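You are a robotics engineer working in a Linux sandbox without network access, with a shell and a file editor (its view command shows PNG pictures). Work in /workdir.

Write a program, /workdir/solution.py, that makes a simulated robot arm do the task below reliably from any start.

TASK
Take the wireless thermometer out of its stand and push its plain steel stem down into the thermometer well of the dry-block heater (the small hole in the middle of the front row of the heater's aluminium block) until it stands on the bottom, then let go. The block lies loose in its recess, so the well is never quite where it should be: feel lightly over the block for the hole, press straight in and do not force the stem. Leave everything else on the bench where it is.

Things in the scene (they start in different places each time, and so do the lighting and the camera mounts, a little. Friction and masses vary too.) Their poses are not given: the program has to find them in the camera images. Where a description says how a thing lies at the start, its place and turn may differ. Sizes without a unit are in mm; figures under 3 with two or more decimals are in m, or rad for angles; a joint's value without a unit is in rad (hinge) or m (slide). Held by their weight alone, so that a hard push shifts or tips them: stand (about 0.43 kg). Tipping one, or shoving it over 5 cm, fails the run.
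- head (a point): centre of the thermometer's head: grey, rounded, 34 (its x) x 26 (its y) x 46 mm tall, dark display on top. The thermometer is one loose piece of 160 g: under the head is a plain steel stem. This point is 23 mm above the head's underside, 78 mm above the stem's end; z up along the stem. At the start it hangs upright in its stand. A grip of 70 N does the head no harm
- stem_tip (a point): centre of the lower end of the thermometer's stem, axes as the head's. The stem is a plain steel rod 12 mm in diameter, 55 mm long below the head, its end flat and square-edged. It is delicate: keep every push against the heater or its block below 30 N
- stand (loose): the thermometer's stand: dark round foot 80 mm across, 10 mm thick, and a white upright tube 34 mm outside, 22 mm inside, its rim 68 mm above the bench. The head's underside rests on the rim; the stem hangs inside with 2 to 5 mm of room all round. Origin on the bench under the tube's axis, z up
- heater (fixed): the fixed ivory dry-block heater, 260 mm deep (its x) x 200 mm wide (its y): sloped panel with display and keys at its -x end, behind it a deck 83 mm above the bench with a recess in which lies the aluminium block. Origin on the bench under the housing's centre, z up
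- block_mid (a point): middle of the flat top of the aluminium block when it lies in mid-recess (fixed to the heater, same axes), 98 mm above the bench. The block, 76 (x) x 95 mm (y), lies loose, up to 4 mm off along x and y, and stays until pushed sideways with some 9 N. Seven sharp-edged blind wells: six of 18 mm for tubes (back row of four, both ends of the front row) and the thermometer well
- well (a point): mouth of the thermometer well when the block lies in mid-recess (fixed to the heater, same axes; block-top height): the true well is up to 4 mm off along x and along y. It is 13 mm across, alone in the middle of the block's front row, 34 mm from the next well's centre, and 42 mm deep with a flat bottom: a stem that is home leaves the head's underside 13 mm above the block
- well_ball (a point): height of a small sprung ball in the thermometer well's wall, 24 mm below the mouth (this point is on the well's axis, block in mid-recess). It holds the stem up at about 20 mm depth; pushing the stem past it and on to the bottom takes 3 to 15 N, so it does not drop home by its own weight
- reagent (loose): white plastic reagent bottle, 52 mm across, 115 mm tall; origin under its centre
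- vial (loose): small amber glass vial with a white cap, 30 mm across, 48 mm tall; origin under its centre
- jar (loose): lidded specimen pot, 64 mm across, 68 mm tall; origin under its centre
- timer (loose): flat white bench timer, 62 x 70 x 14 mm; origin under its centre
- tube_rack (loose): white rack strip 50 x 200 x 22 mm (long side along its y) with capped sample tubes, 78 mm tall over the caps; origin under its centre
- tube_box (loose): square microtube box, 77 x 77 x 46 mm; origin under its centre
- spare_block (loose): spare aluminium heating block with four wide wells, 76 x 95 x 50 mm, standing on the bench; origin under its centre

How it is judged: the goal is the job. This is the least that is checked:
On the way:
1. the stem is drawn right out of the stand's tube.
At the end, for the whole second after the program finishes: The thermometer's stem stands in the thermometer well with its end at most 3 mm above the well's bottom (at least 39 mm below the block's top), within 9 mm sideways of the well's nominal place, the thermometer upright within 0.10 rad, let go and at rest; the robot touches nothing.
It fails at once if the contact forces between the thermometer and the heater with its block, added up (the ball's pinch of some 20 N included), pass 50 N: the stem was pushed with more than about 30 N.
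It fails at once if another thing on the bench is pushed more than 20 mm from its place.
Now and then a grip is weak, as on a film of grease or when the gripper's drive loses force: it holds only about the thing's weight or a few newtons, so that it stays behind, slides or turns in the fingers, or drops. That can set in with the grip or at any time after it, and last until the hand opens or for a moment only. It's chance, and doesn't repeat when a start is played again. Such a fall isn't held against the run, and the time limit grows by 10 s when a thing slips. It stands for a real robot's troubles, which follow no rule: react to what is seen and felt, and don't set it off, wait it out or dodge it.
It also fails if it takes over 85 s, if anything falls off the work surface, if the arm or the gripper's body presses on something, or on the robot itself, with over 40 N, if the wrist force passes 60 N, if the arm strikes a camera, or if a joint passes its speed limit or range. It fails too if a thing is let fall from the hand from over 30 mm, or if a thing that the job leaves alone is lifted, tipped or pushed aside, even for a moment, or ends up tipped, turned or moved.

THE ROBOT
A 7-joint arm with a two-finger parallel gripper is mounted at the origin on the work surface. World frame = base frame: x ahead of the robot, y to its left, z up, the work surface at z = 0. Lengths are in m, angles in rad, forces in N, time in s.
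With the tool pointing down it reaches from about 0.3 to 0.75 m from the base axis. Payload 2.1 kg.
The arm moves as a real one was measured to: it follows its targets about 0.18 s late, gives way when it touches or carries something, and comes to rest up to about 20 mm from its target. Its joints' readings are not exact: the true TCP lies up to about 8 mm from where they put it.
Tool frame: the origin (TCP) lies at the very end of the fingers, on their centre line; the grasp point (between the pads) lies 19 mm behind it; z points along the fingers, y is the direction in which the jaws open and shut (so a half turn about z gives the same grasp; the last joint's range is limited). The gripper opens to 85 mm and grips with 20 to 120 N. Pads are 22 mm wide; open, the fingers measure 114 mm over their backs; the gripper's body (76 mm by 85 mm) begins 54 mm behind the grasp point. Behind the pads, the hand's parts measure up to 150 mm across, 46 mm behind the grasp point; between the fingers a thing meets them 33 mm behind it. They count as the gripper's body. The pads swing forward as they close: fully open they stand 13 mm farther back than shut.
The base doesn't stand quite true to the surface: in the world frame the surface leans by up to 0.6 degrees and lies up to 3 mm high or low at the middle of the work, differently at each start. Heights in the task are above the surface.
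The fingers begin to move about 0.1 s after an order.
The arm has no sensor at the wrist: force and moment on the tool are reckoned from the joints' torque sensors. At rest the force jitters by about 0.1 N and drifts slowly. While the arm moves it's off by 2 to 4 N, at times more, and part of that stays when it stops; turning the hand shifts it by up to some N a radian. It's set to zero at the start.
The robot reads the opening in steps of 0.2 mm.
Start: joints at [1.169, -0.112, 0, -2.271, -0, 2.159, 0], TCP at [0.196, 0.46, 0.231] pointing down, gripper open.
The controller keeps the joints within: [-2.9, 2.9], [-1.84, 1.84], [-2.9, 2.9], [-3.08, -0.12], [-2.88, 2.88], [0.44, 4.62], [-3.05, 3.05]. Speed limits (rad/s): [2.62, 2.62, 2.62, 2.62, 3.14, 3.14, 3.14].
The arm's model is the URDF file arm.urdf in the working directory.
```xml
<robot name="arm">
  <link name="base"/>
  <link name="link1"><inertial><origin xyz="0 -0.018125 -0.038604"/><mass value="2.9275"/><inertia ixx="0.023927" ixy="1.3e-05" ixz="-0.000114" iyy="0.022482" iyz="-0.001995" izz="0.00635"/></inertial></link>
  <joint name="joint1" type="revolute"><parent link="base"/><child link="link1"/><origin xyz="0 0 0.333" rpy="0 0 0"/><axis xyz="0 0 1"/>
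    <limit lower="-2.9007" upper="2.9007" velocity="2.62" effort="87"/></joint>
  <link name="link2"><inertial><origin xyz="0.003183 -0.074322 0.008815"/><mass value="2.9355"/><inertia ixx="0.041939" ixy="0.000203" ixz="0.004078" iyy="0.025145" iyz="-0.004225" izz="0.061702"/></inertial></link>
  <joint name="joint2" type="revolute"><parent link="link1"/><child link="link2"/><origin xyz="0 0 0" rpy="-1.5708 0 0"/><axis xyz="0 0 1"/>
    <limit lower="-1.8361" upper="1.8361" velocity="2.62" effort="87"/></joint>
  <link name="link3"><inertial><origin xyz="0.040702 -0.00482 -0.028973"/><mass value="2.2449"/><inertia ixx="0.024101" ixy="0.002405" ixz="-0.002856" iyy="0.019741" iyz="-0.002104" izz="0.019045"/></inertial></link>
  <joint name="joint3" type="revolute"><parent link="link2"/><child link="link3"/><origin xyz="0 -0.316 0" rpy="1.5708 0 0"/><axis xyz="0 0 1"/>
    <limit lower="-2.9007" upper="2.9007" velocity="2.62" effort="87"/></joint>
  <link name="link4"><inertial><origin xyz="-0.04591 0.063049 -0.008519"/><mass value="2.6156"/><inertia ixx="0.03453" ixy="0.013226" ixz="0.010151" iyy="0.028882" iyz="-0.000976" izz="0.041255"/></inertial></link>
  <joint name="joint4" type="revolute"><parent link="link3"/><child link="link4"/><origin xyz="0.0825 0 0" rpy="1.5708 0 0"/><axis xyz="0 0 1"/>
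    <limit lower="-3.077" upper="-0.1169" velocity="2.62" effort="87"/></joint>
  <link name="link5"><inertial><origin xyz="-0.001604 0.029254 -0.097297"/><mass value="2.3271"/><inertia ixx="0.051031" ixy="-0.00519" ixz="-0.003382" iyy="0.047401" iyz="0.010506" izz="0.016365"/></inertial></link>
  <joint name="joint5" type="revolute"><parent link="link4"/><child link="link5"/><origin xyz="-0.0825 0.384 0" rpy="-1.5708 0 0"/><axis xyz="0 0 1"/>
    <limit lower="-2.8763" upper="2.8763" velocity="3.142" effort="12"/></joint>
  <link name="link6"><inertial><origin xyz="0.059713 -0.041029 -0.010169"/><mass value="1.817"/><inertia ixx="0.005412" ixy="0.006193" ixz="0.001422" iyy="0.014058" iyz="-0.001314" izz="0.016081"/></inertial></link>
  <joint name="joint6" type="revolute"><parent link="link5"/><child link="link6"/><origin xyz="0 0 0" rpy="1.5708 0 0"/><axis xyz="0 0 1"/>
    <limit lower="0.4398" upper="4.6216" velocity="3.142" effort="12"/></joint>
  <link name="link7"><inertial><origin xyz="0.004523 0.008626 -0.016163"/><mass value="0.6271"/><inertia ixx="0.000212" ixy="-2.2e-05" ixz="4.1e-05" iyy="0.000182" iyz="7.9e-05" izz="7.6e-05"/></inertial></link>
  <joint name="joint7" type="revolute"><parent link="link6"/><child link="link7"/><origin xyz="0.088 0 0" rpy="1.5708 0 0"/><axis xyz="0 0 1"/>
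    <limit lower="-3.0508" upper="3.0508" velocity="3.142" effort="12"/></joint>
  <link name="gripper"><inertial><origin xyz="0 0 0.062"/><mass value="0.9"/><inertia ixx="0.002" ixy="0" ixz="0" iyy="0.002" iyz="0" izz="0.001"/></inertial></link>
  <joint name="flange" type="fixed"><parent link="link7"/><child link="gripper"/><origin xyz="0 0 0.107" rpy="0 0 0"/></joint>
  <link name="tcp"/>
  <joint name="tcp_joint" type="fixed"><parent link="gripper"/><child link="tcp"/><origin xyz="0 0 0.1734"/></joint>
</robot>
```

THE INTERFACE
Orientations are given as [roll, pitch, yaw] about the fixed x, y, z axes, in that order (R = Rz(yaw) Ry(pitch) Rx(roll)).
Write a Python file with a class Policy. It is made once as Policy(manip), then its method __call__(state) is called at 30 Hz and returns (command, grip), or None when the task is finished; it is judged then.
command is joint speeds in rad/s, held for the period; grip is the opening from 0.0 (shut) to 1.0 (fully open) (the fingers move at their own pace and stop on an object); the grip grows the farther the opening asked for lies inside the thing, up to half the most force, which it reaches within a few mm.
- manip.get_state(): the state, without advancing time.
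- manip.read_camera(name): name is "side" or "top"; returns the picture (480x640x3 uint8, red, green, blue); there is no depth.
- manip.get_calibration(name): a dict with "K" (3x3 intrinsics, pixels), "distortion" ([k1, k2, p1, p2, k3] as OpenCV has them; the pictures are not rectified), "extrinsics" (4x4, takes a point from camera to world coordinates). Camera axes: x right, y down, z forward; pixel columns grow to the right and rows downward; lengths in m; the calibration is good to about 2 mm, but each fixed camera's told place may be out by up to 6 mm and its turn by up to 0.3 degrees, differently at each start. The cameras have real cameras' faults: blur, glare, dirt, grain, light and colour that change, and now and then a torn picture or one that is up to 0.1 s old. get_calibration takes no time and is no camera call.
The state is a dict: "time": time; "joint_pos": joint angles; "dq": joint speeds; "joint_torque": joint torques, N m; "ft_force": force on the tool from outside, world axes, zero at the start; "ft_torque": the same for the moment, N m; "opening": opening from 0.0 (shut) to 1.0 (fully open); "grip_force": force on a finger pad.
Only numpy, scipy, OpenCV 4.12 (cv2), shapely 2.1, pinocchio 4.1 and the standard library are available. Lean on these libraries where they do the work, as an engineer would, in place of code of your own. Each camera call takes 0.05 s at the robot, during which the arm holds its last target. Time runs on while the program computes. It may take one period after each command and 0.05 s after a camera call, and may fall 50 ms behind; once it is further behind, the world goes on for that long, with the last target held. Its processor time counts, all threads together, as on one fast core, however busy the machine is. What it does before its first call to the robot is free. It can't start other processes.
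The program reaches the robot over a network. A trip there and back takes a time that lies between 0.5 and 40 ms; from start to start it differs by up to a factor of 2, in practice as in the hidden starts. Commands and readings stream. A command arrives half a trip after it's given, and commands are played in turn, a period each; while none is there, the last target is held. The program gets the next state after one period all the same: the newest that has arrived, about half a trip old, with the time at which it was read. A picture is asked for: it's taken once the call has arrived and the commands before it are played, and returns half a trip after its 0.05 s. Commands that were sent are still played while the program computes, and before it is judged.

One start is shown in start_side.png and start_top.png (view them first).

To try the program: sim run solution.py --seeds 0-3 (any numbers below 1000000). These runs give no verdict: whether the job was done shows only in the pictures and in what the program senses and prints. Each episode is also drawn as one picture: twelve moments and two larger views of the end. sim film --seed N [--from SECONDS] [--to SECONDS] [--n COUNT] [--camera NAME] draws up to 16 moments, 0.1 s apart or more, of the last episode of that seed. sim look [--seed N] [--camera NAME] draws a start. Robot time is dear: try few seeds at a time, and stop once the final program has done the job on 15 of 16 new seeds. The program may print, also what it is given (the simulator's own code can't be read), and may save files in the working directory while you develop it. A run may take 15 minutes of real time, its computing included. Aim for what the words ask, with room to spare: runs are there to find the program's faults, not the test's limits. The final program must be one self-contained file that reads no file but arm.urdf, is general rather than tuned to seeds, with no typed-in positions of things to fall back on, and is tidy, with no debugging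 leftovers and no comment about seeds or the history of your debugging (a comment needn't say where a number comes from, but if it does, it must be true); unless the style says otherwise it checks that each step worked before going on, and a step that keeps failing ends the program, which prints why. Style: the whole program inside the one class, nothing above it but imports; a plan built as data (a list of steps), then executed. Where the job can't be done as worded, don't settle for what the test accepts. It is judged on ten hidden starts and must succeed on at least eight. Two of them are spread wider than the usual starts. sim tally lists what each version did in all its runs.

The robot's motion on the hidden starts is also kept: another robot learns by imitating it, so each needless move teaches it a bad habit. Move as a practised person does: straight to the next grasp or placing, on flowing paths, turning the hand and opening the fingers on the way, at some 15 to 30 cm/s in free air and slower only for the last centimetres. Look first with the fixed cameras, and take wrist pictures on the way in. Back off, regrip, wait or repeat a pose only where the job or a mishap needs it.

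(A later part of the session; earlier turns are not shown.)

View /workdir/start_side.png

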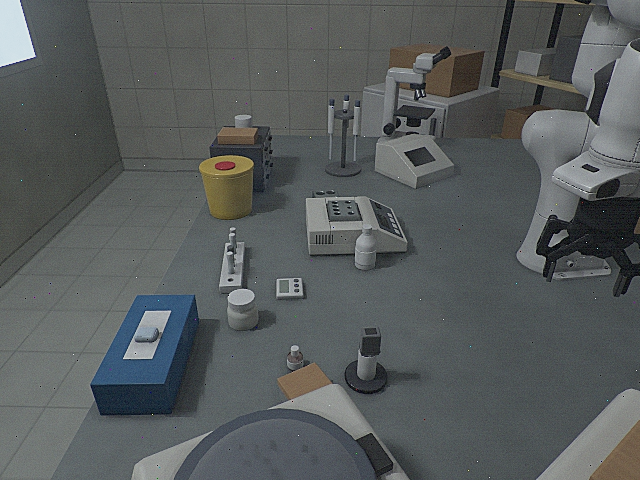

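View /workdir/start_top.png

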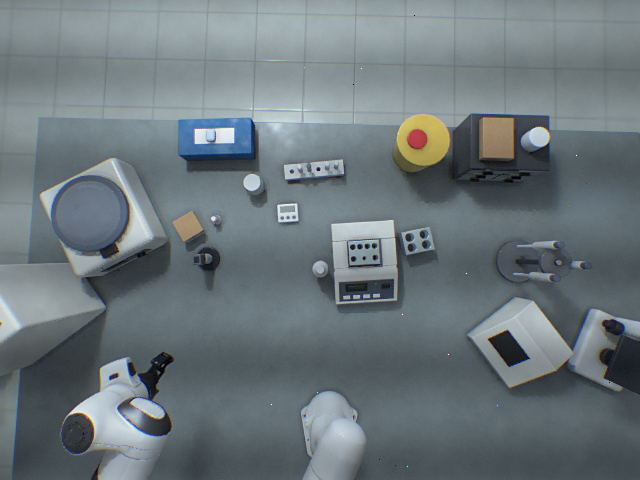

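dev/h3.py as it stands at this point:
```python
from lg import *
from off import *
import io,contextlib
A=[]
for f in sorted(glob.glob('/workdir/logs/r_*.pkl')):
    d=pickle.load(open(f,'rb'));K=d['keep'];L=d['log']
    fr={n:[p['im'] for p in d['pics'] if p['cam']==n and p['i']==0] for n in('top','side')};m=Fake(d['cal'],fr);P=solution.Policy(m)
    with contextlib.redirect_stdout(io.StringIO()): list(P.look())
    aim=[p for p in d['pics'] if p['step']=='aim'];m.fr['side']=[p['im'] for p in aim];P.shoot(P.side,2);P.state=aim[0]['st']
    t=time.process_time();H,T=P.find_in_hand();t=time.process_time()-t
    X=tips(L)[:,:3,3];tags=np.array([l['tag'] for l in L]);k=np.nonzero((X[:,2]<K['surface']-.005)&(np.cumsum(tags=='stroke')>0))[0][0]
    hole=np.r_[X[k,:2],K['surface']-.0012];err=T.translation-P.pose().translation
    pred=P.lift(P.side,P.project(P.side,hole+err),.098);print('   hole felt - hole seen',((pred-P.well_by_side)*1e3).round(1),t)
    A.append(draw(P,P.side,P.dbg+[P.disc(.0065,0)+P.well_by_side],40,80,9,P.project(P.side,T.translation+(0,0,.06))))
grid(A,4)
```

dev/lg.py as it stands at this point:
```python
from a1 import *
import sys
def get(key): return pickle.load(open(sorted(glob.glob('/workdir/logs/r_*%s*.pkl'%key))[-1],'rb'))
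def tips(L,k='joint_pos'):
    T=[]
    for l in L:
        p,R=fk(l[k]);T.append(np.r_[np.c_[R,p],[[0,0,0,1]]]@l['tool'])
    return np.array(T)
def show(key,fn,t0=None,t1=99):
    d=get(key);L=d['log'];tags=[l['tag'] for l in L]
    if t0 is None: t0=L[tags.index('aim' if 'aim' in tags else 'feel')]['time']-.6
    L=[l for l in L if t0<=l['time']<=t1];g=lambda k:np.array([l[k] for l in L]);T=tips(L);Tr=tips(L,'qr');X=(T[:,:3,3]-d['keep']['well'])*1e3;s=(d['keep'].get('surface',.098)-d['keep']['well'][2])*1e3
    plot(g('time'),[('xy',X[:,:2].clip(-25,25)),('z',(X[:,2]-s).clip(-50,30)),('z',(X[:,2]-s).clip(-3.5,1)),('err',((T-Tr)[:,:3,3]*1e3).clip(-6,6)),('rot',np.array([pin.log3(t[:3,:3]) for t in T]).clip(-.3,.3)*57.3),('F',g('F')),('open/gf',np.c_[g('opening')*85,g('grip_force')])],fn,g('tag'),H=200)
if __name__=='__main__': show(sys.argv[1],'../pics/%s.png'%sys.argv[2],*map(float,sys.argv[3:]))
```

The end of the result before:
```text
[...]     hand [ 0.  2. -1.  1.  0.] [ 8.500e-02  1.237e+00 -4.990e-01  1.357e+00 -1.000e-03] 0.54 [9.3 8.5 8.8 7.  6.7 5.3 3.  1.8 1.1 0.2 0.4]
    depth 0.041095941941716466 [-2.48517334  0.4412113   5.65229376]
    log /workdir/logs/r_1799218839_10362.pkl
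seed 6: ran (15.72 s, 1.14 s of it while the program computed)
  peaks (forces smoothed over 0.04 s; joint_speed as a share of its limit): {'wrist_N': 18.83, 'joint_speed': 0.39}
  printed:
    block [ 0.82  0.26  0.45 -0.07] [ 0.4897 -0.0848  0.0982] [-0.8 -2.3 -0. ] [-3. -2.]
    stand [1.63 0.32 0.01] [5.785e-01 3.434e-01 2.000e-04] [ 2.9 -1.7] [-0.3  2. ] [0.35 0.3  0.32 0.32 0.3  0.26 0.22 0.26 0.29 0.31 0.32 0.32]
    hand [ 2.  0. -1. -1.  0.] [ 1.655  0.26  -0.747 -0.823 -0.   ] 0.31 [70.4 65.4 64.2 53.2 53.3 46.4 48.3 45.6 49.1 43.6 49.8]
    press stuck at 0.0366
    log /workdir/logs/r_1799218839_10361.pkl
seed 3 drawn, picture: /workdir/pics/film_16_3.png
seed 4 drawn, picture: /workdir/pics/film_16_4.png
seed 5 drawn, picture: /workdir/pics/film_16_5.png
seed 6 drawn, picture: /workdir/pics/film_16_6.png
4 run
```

```bash
cd /workdir/dev; sed -i "s/tags.index('aim' if 'aim' in tags else 'feel')/tags.index('touch')/" lg.py; python3 lg.py 10358 a; python3 lg.py 10361 b; python3 lg.py 10357 c; OMP_NUM_THREADS=1 python3 h3.py 2>&1 | grep felt; cp ../pics/a.png ../pics/d.png; python3 lg.py 10358 a
```

View /workdir/pics/a.png

View /workdir/pics/b.png

View /workdir/pics/c.png

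```text
   hole felt - hole seen [-0.1  0.6  0. ] 0.10587698199999995
   hole felt - hole seen [4.3 0.3 0. ] 0.0828490959999999
   hole felt - hole seen [-0.8 -4.4  0. ] 0.06698336700000018
   hole felt - hole seen [-2.8 -5.4  0. ] 0.06342609899999996
   hole felt - hole seen [  2.4 -26.6   0. ] 0.09325516700000014
   hole felt - hole seen [ -0.7 -27.1   0. ] 0.11809403399999985
   hole felt - hole seen [-2.2 -0.5  0. ] 0.07932760100000014
```

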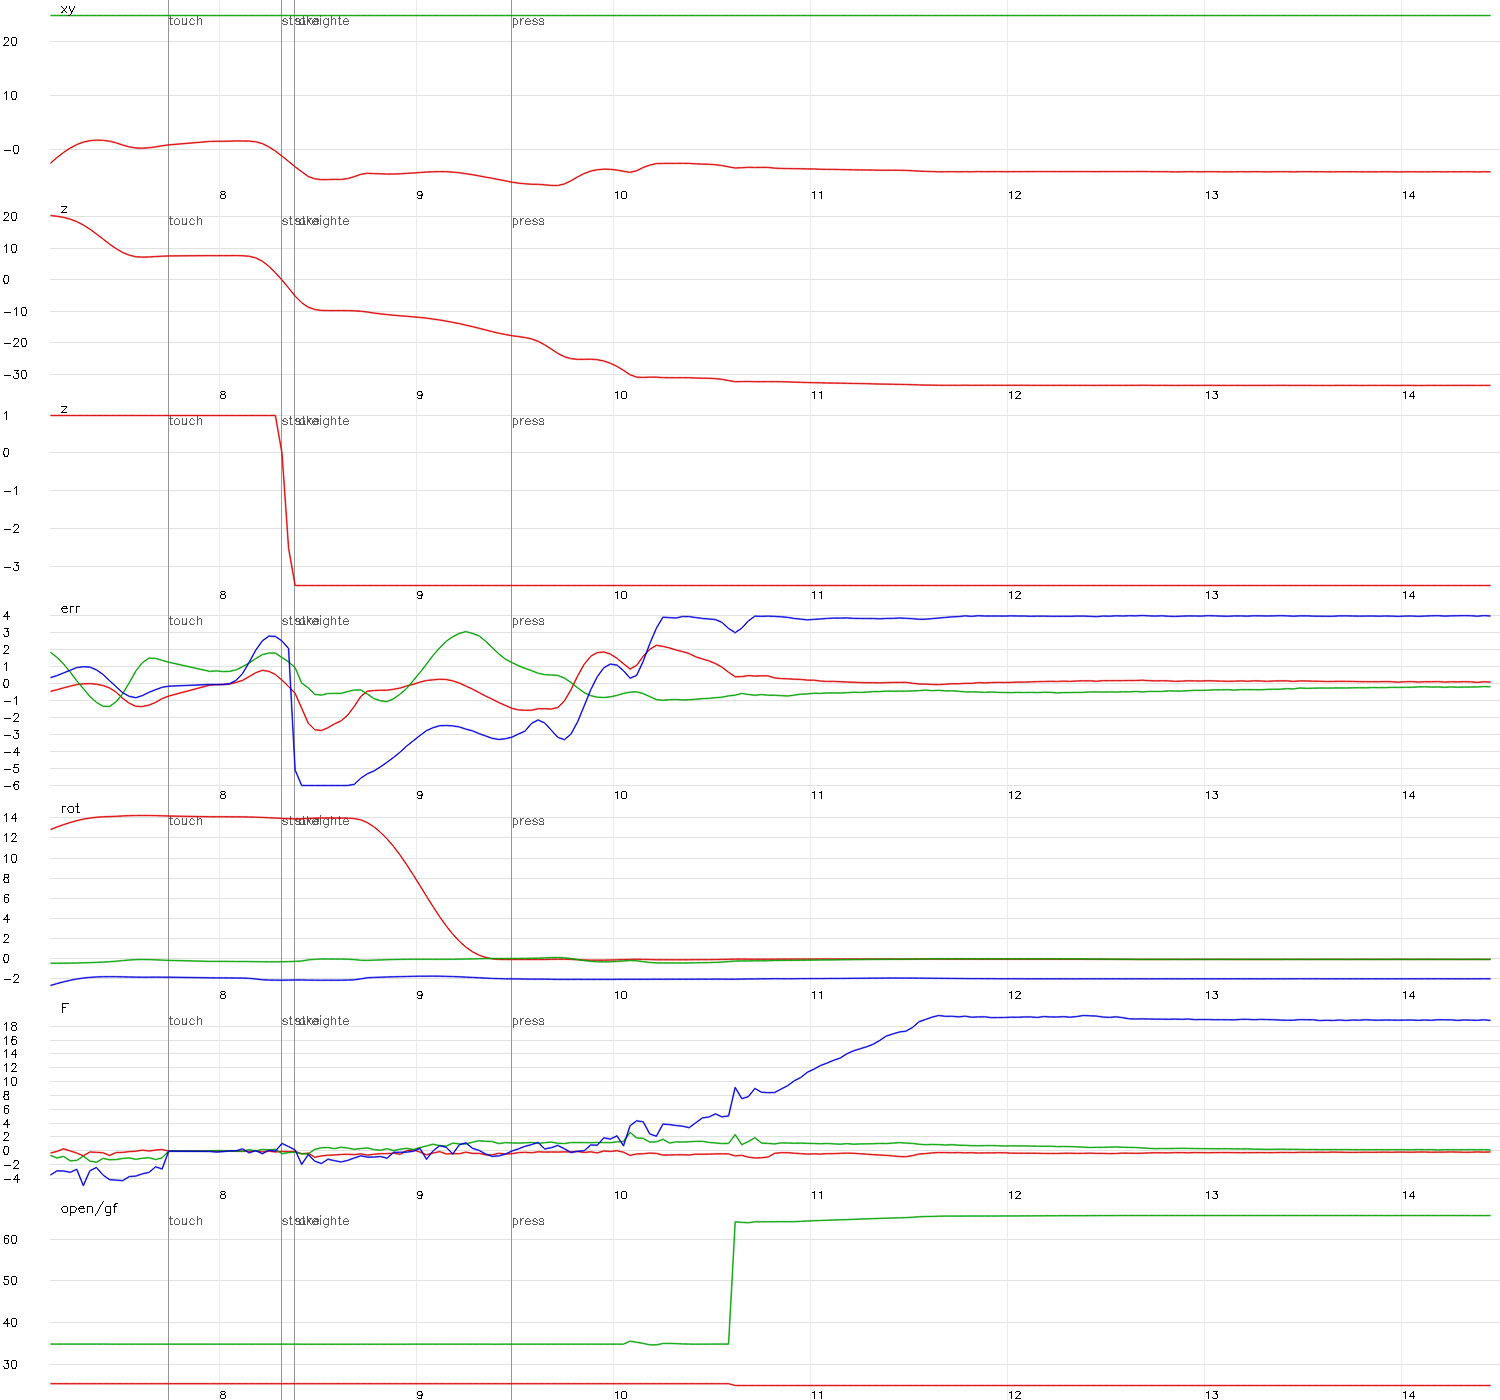

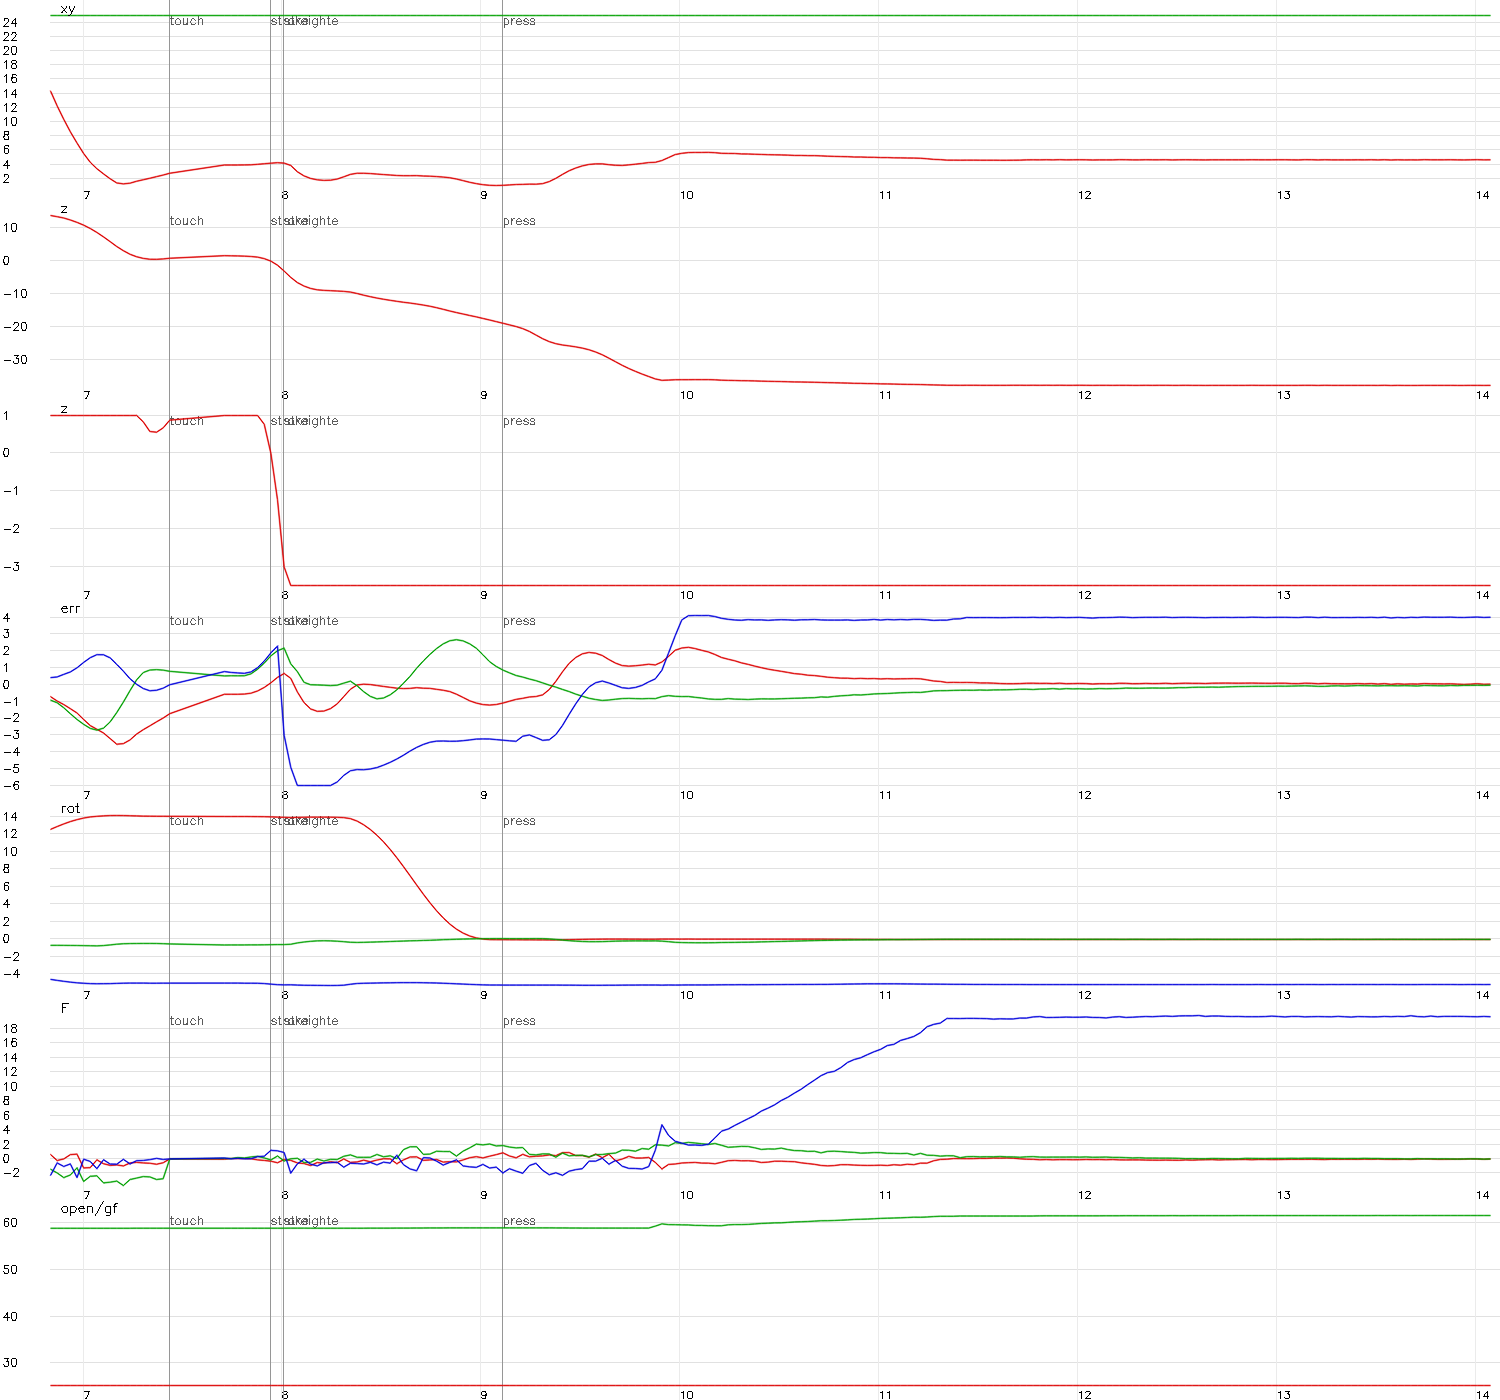

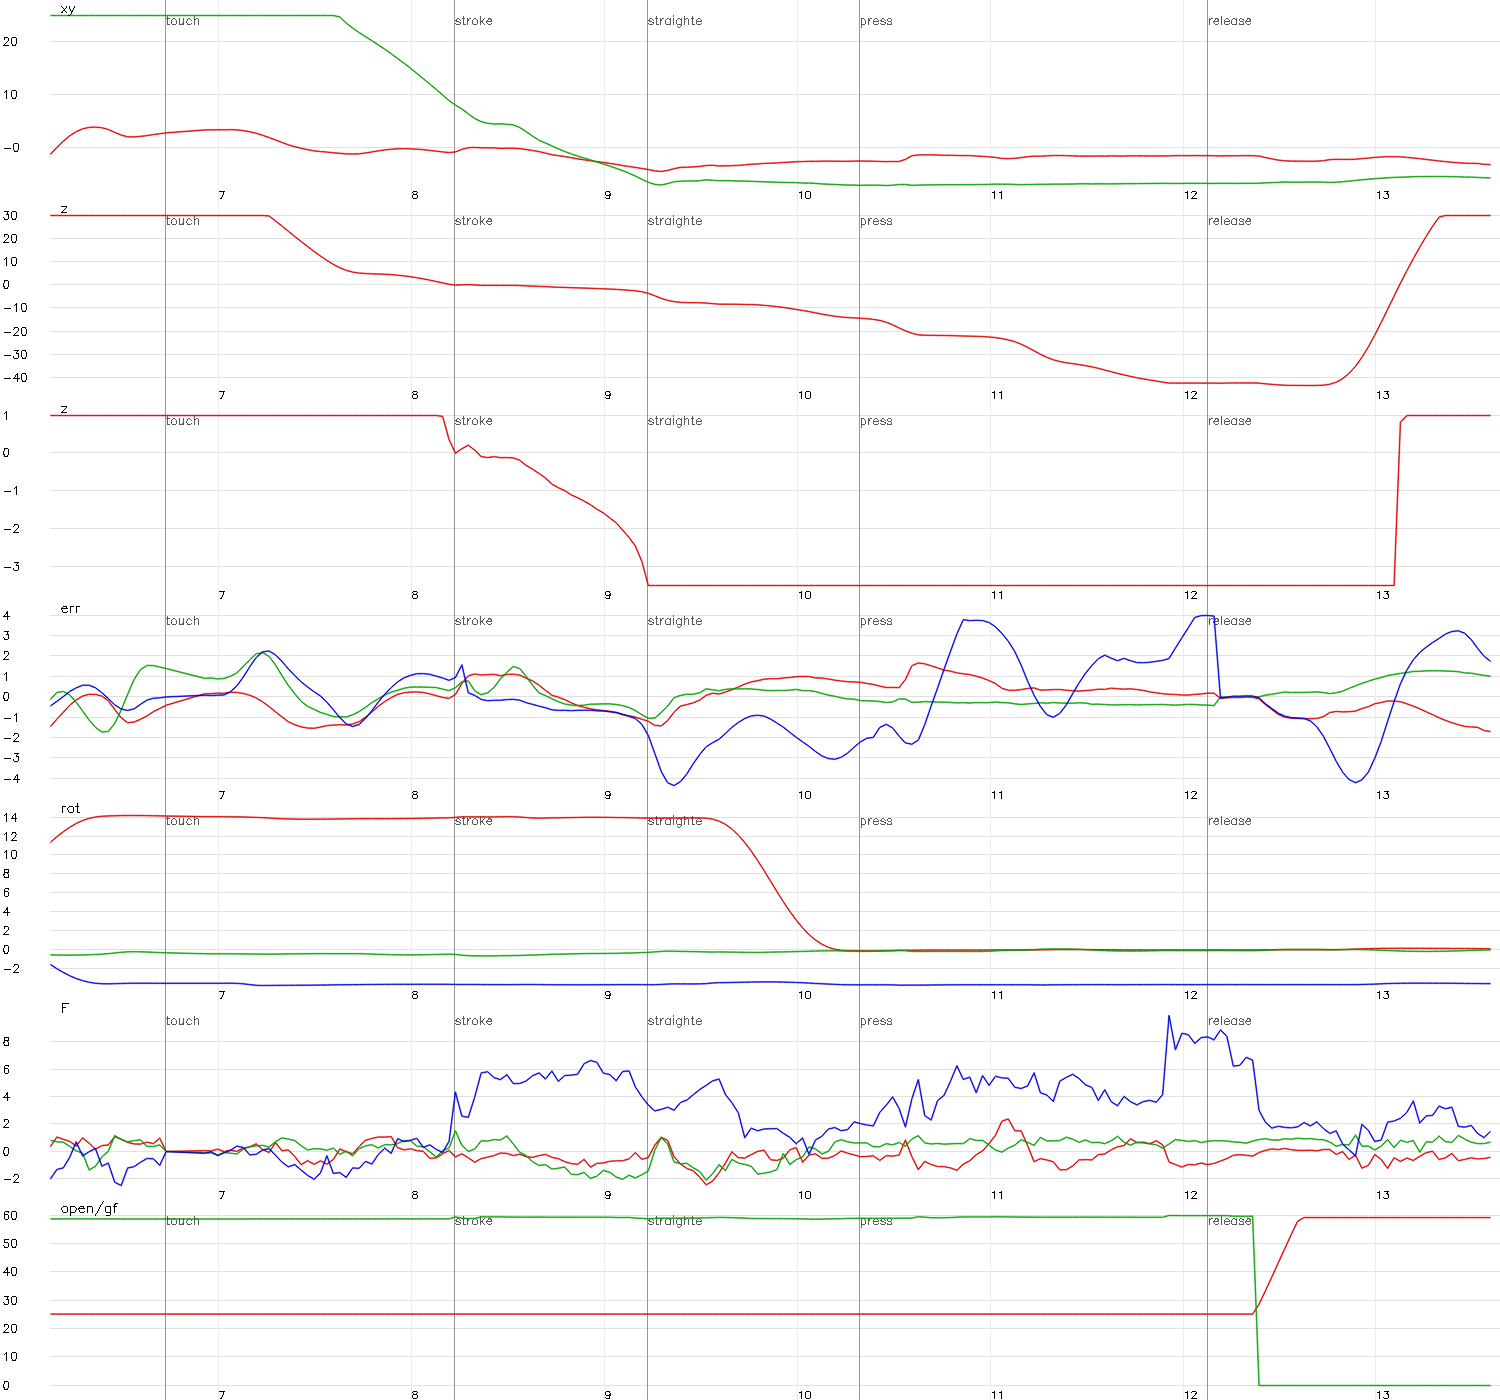

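```bash
cd /workdir/dev; cat > g1.py <<'E'
from lg import *
fs=sorted(glob.glob('/workdir/logs/r_*.pkl'))[int(sys.argv[1]):]
for f in fs:
    d=pickle.load(open(f,'rb'));L=d['log'];g=lambda k:np.array([l[k] for l in L]);gf=g('grip_force');o=g('opening')*85;t=g('time');tg=g('tag');last=0;s=[]
    for i in range(len(L)):
        if abs(gf[i]-last)>4: s.append('%s@%.2f:%.0fN/%.1f'%(tg[i],t[i],gf[i],o[i]));last=gf[i]
    K=d['keep'];print(f[-10:],' '.join(s),'surf %.1f'%(K.get('surface',0)*1e3))
    if 'mouth' in K:
        X=tips(L)[:,:3,3];a=K['ahead'];c=np.cross([0,0,1],a);ray=K['mouth']-d['cal']['side']['extrinsics'][:3,3];m=K['mouth']+ray/ray[2]*(K['surface']-.0013-K['mouth'][2]);o=[]
        for dp in(0,.0025,.006,.016,.04):
            k=np.nonzero((X[:,2]<=K['surface']-dp+1e-5)&(np.cumsum(tg=='touch')>0))[0]
            if len(k): o.append('%.1f,%.1f'%((X[k[0]]-m)@c*1e3,(X[k[0]]-m)@a*1e3))
        print('    across,ahead of mouth at dips:',' | '.join(o))
E
python3 g1.py 0; cd ..; sim film --seed 3 --from 4 --to 6.5 --n 12
```

View /workdir/pics/d.png

```text
3_7009.pkl carry@5.03:43N/25.3 carry@5.06:59N/25.1 surf 98.9
3_7011.pkl carry@5.17:47N/25.3 carry@5.21:59N/25.3 carry@5.84:53N/25.3 release@14.88:0N/28.9 surf 93.5
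3_7012.pkl carry@4.10:50N/25.3 carry@4.13:59N/25.3 release@23.81:0N/28.7 surf 95.3
_10357.pkl carry@4.33:50N/25.3 carry@4.36:59N/25.3 release@12.39:0N/28.7 surf 98.5
    across,ahead of mouth at dips: 0.1,-10.2 | -2.1,4.0 | -2.5,4.9 | -0.7,5.1 | 0.3,4.7
_10358.pkl carry@4.38:43N/25.3 carry@4.41:59N/25.1 carry@4.67:51N/25.3 carry@4.71:39N/25.3 press@10.62:64N/25.1 surf 126.0
    across,ahead of mouth at dips: 4.4,21.4 | 3.5,23.0 | 1.7,26.0 | 0.3,23.1
_10361.pkl carry@4.43:49N/25.3 carry@4.47:59N/25.3 surf 133.3
    across,ahead of mouth at dips: 1.9,19.6 | 2.1,21.9 | 1.1,24.2 | -0.4,21.4
_10362.pkl carry@4.09:46N/25.3 carry@4.12:59N/25.3 release@13.04:0N/28.7 surf 94.7
    across,ahead of mouth at dips: -0.0,-11.4 | -1.6,-1.3 | -2.0,0.1 | 0.2,-0.4 | 1.6,-1.0
picture: /workdir/pics/part_0_3.png
```

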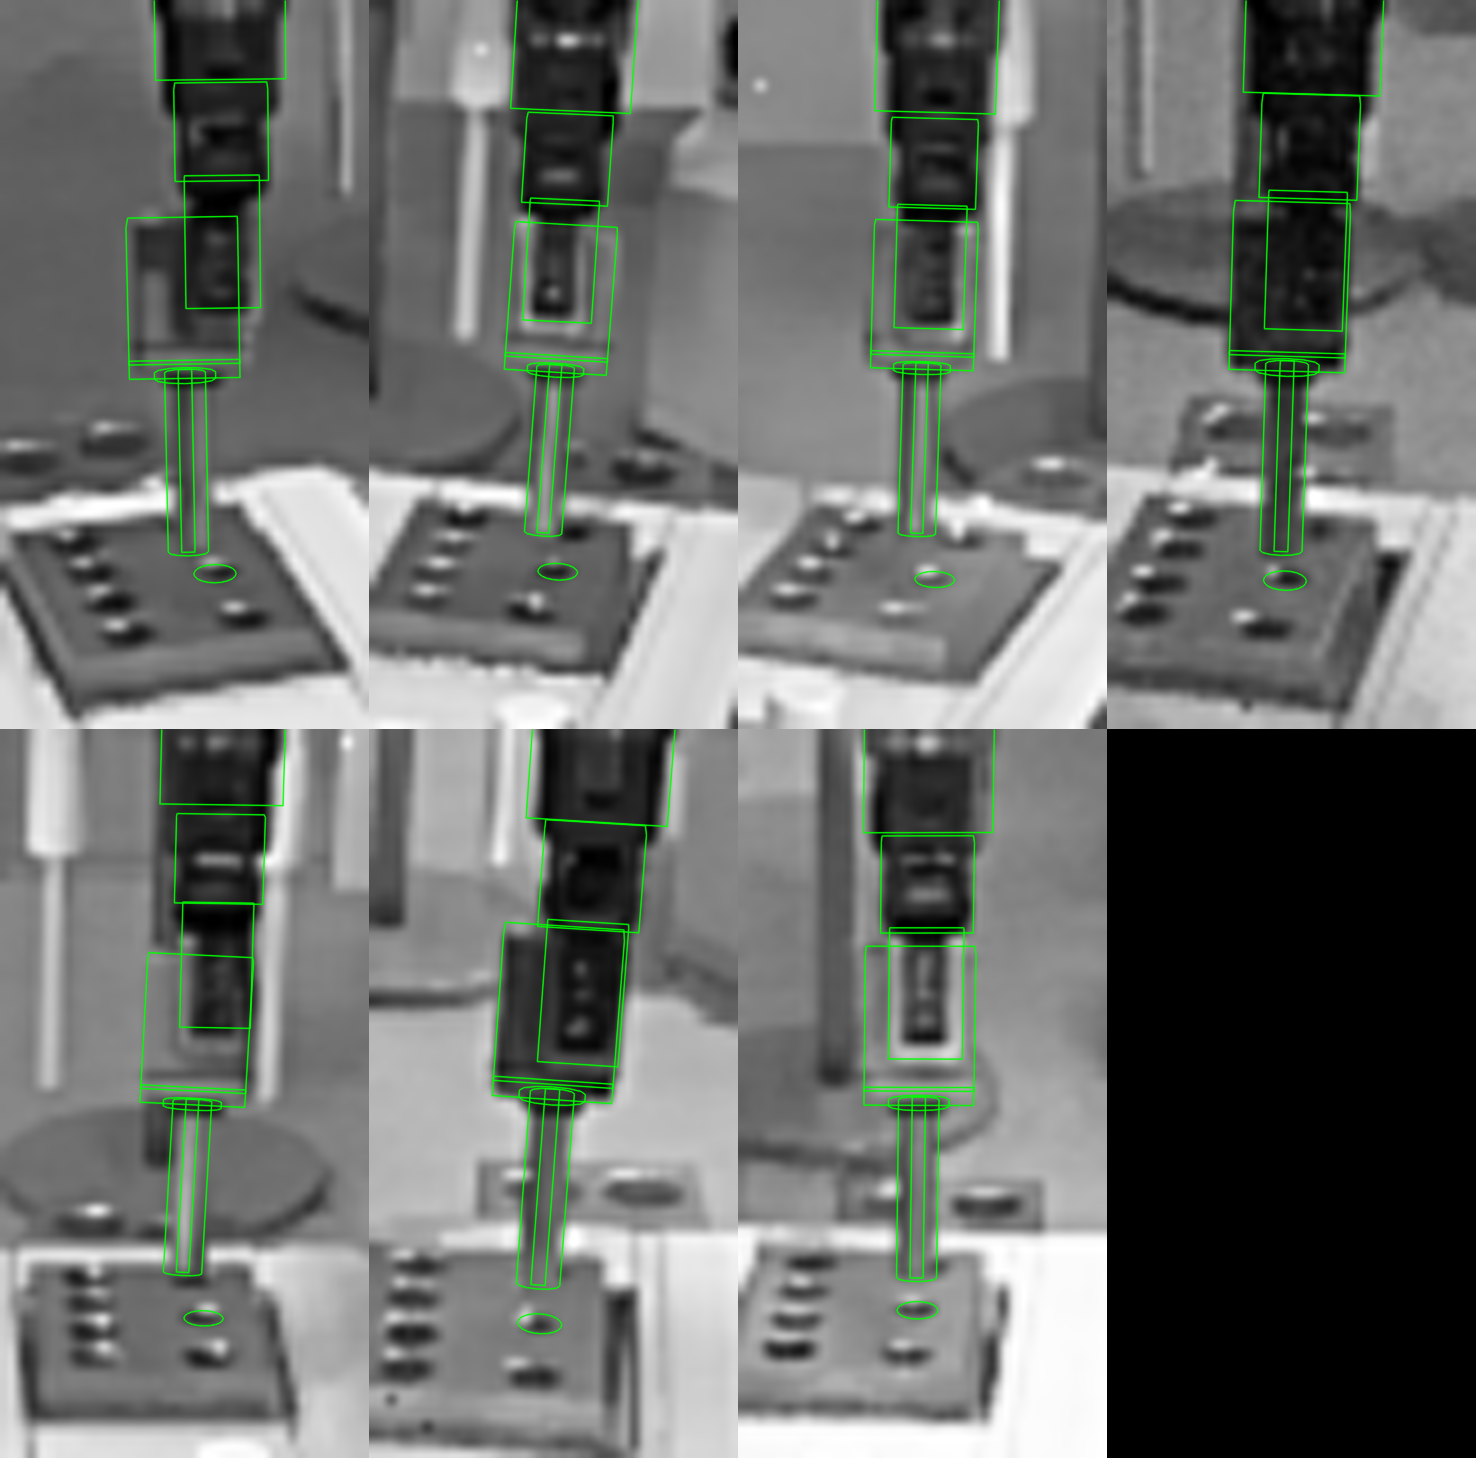

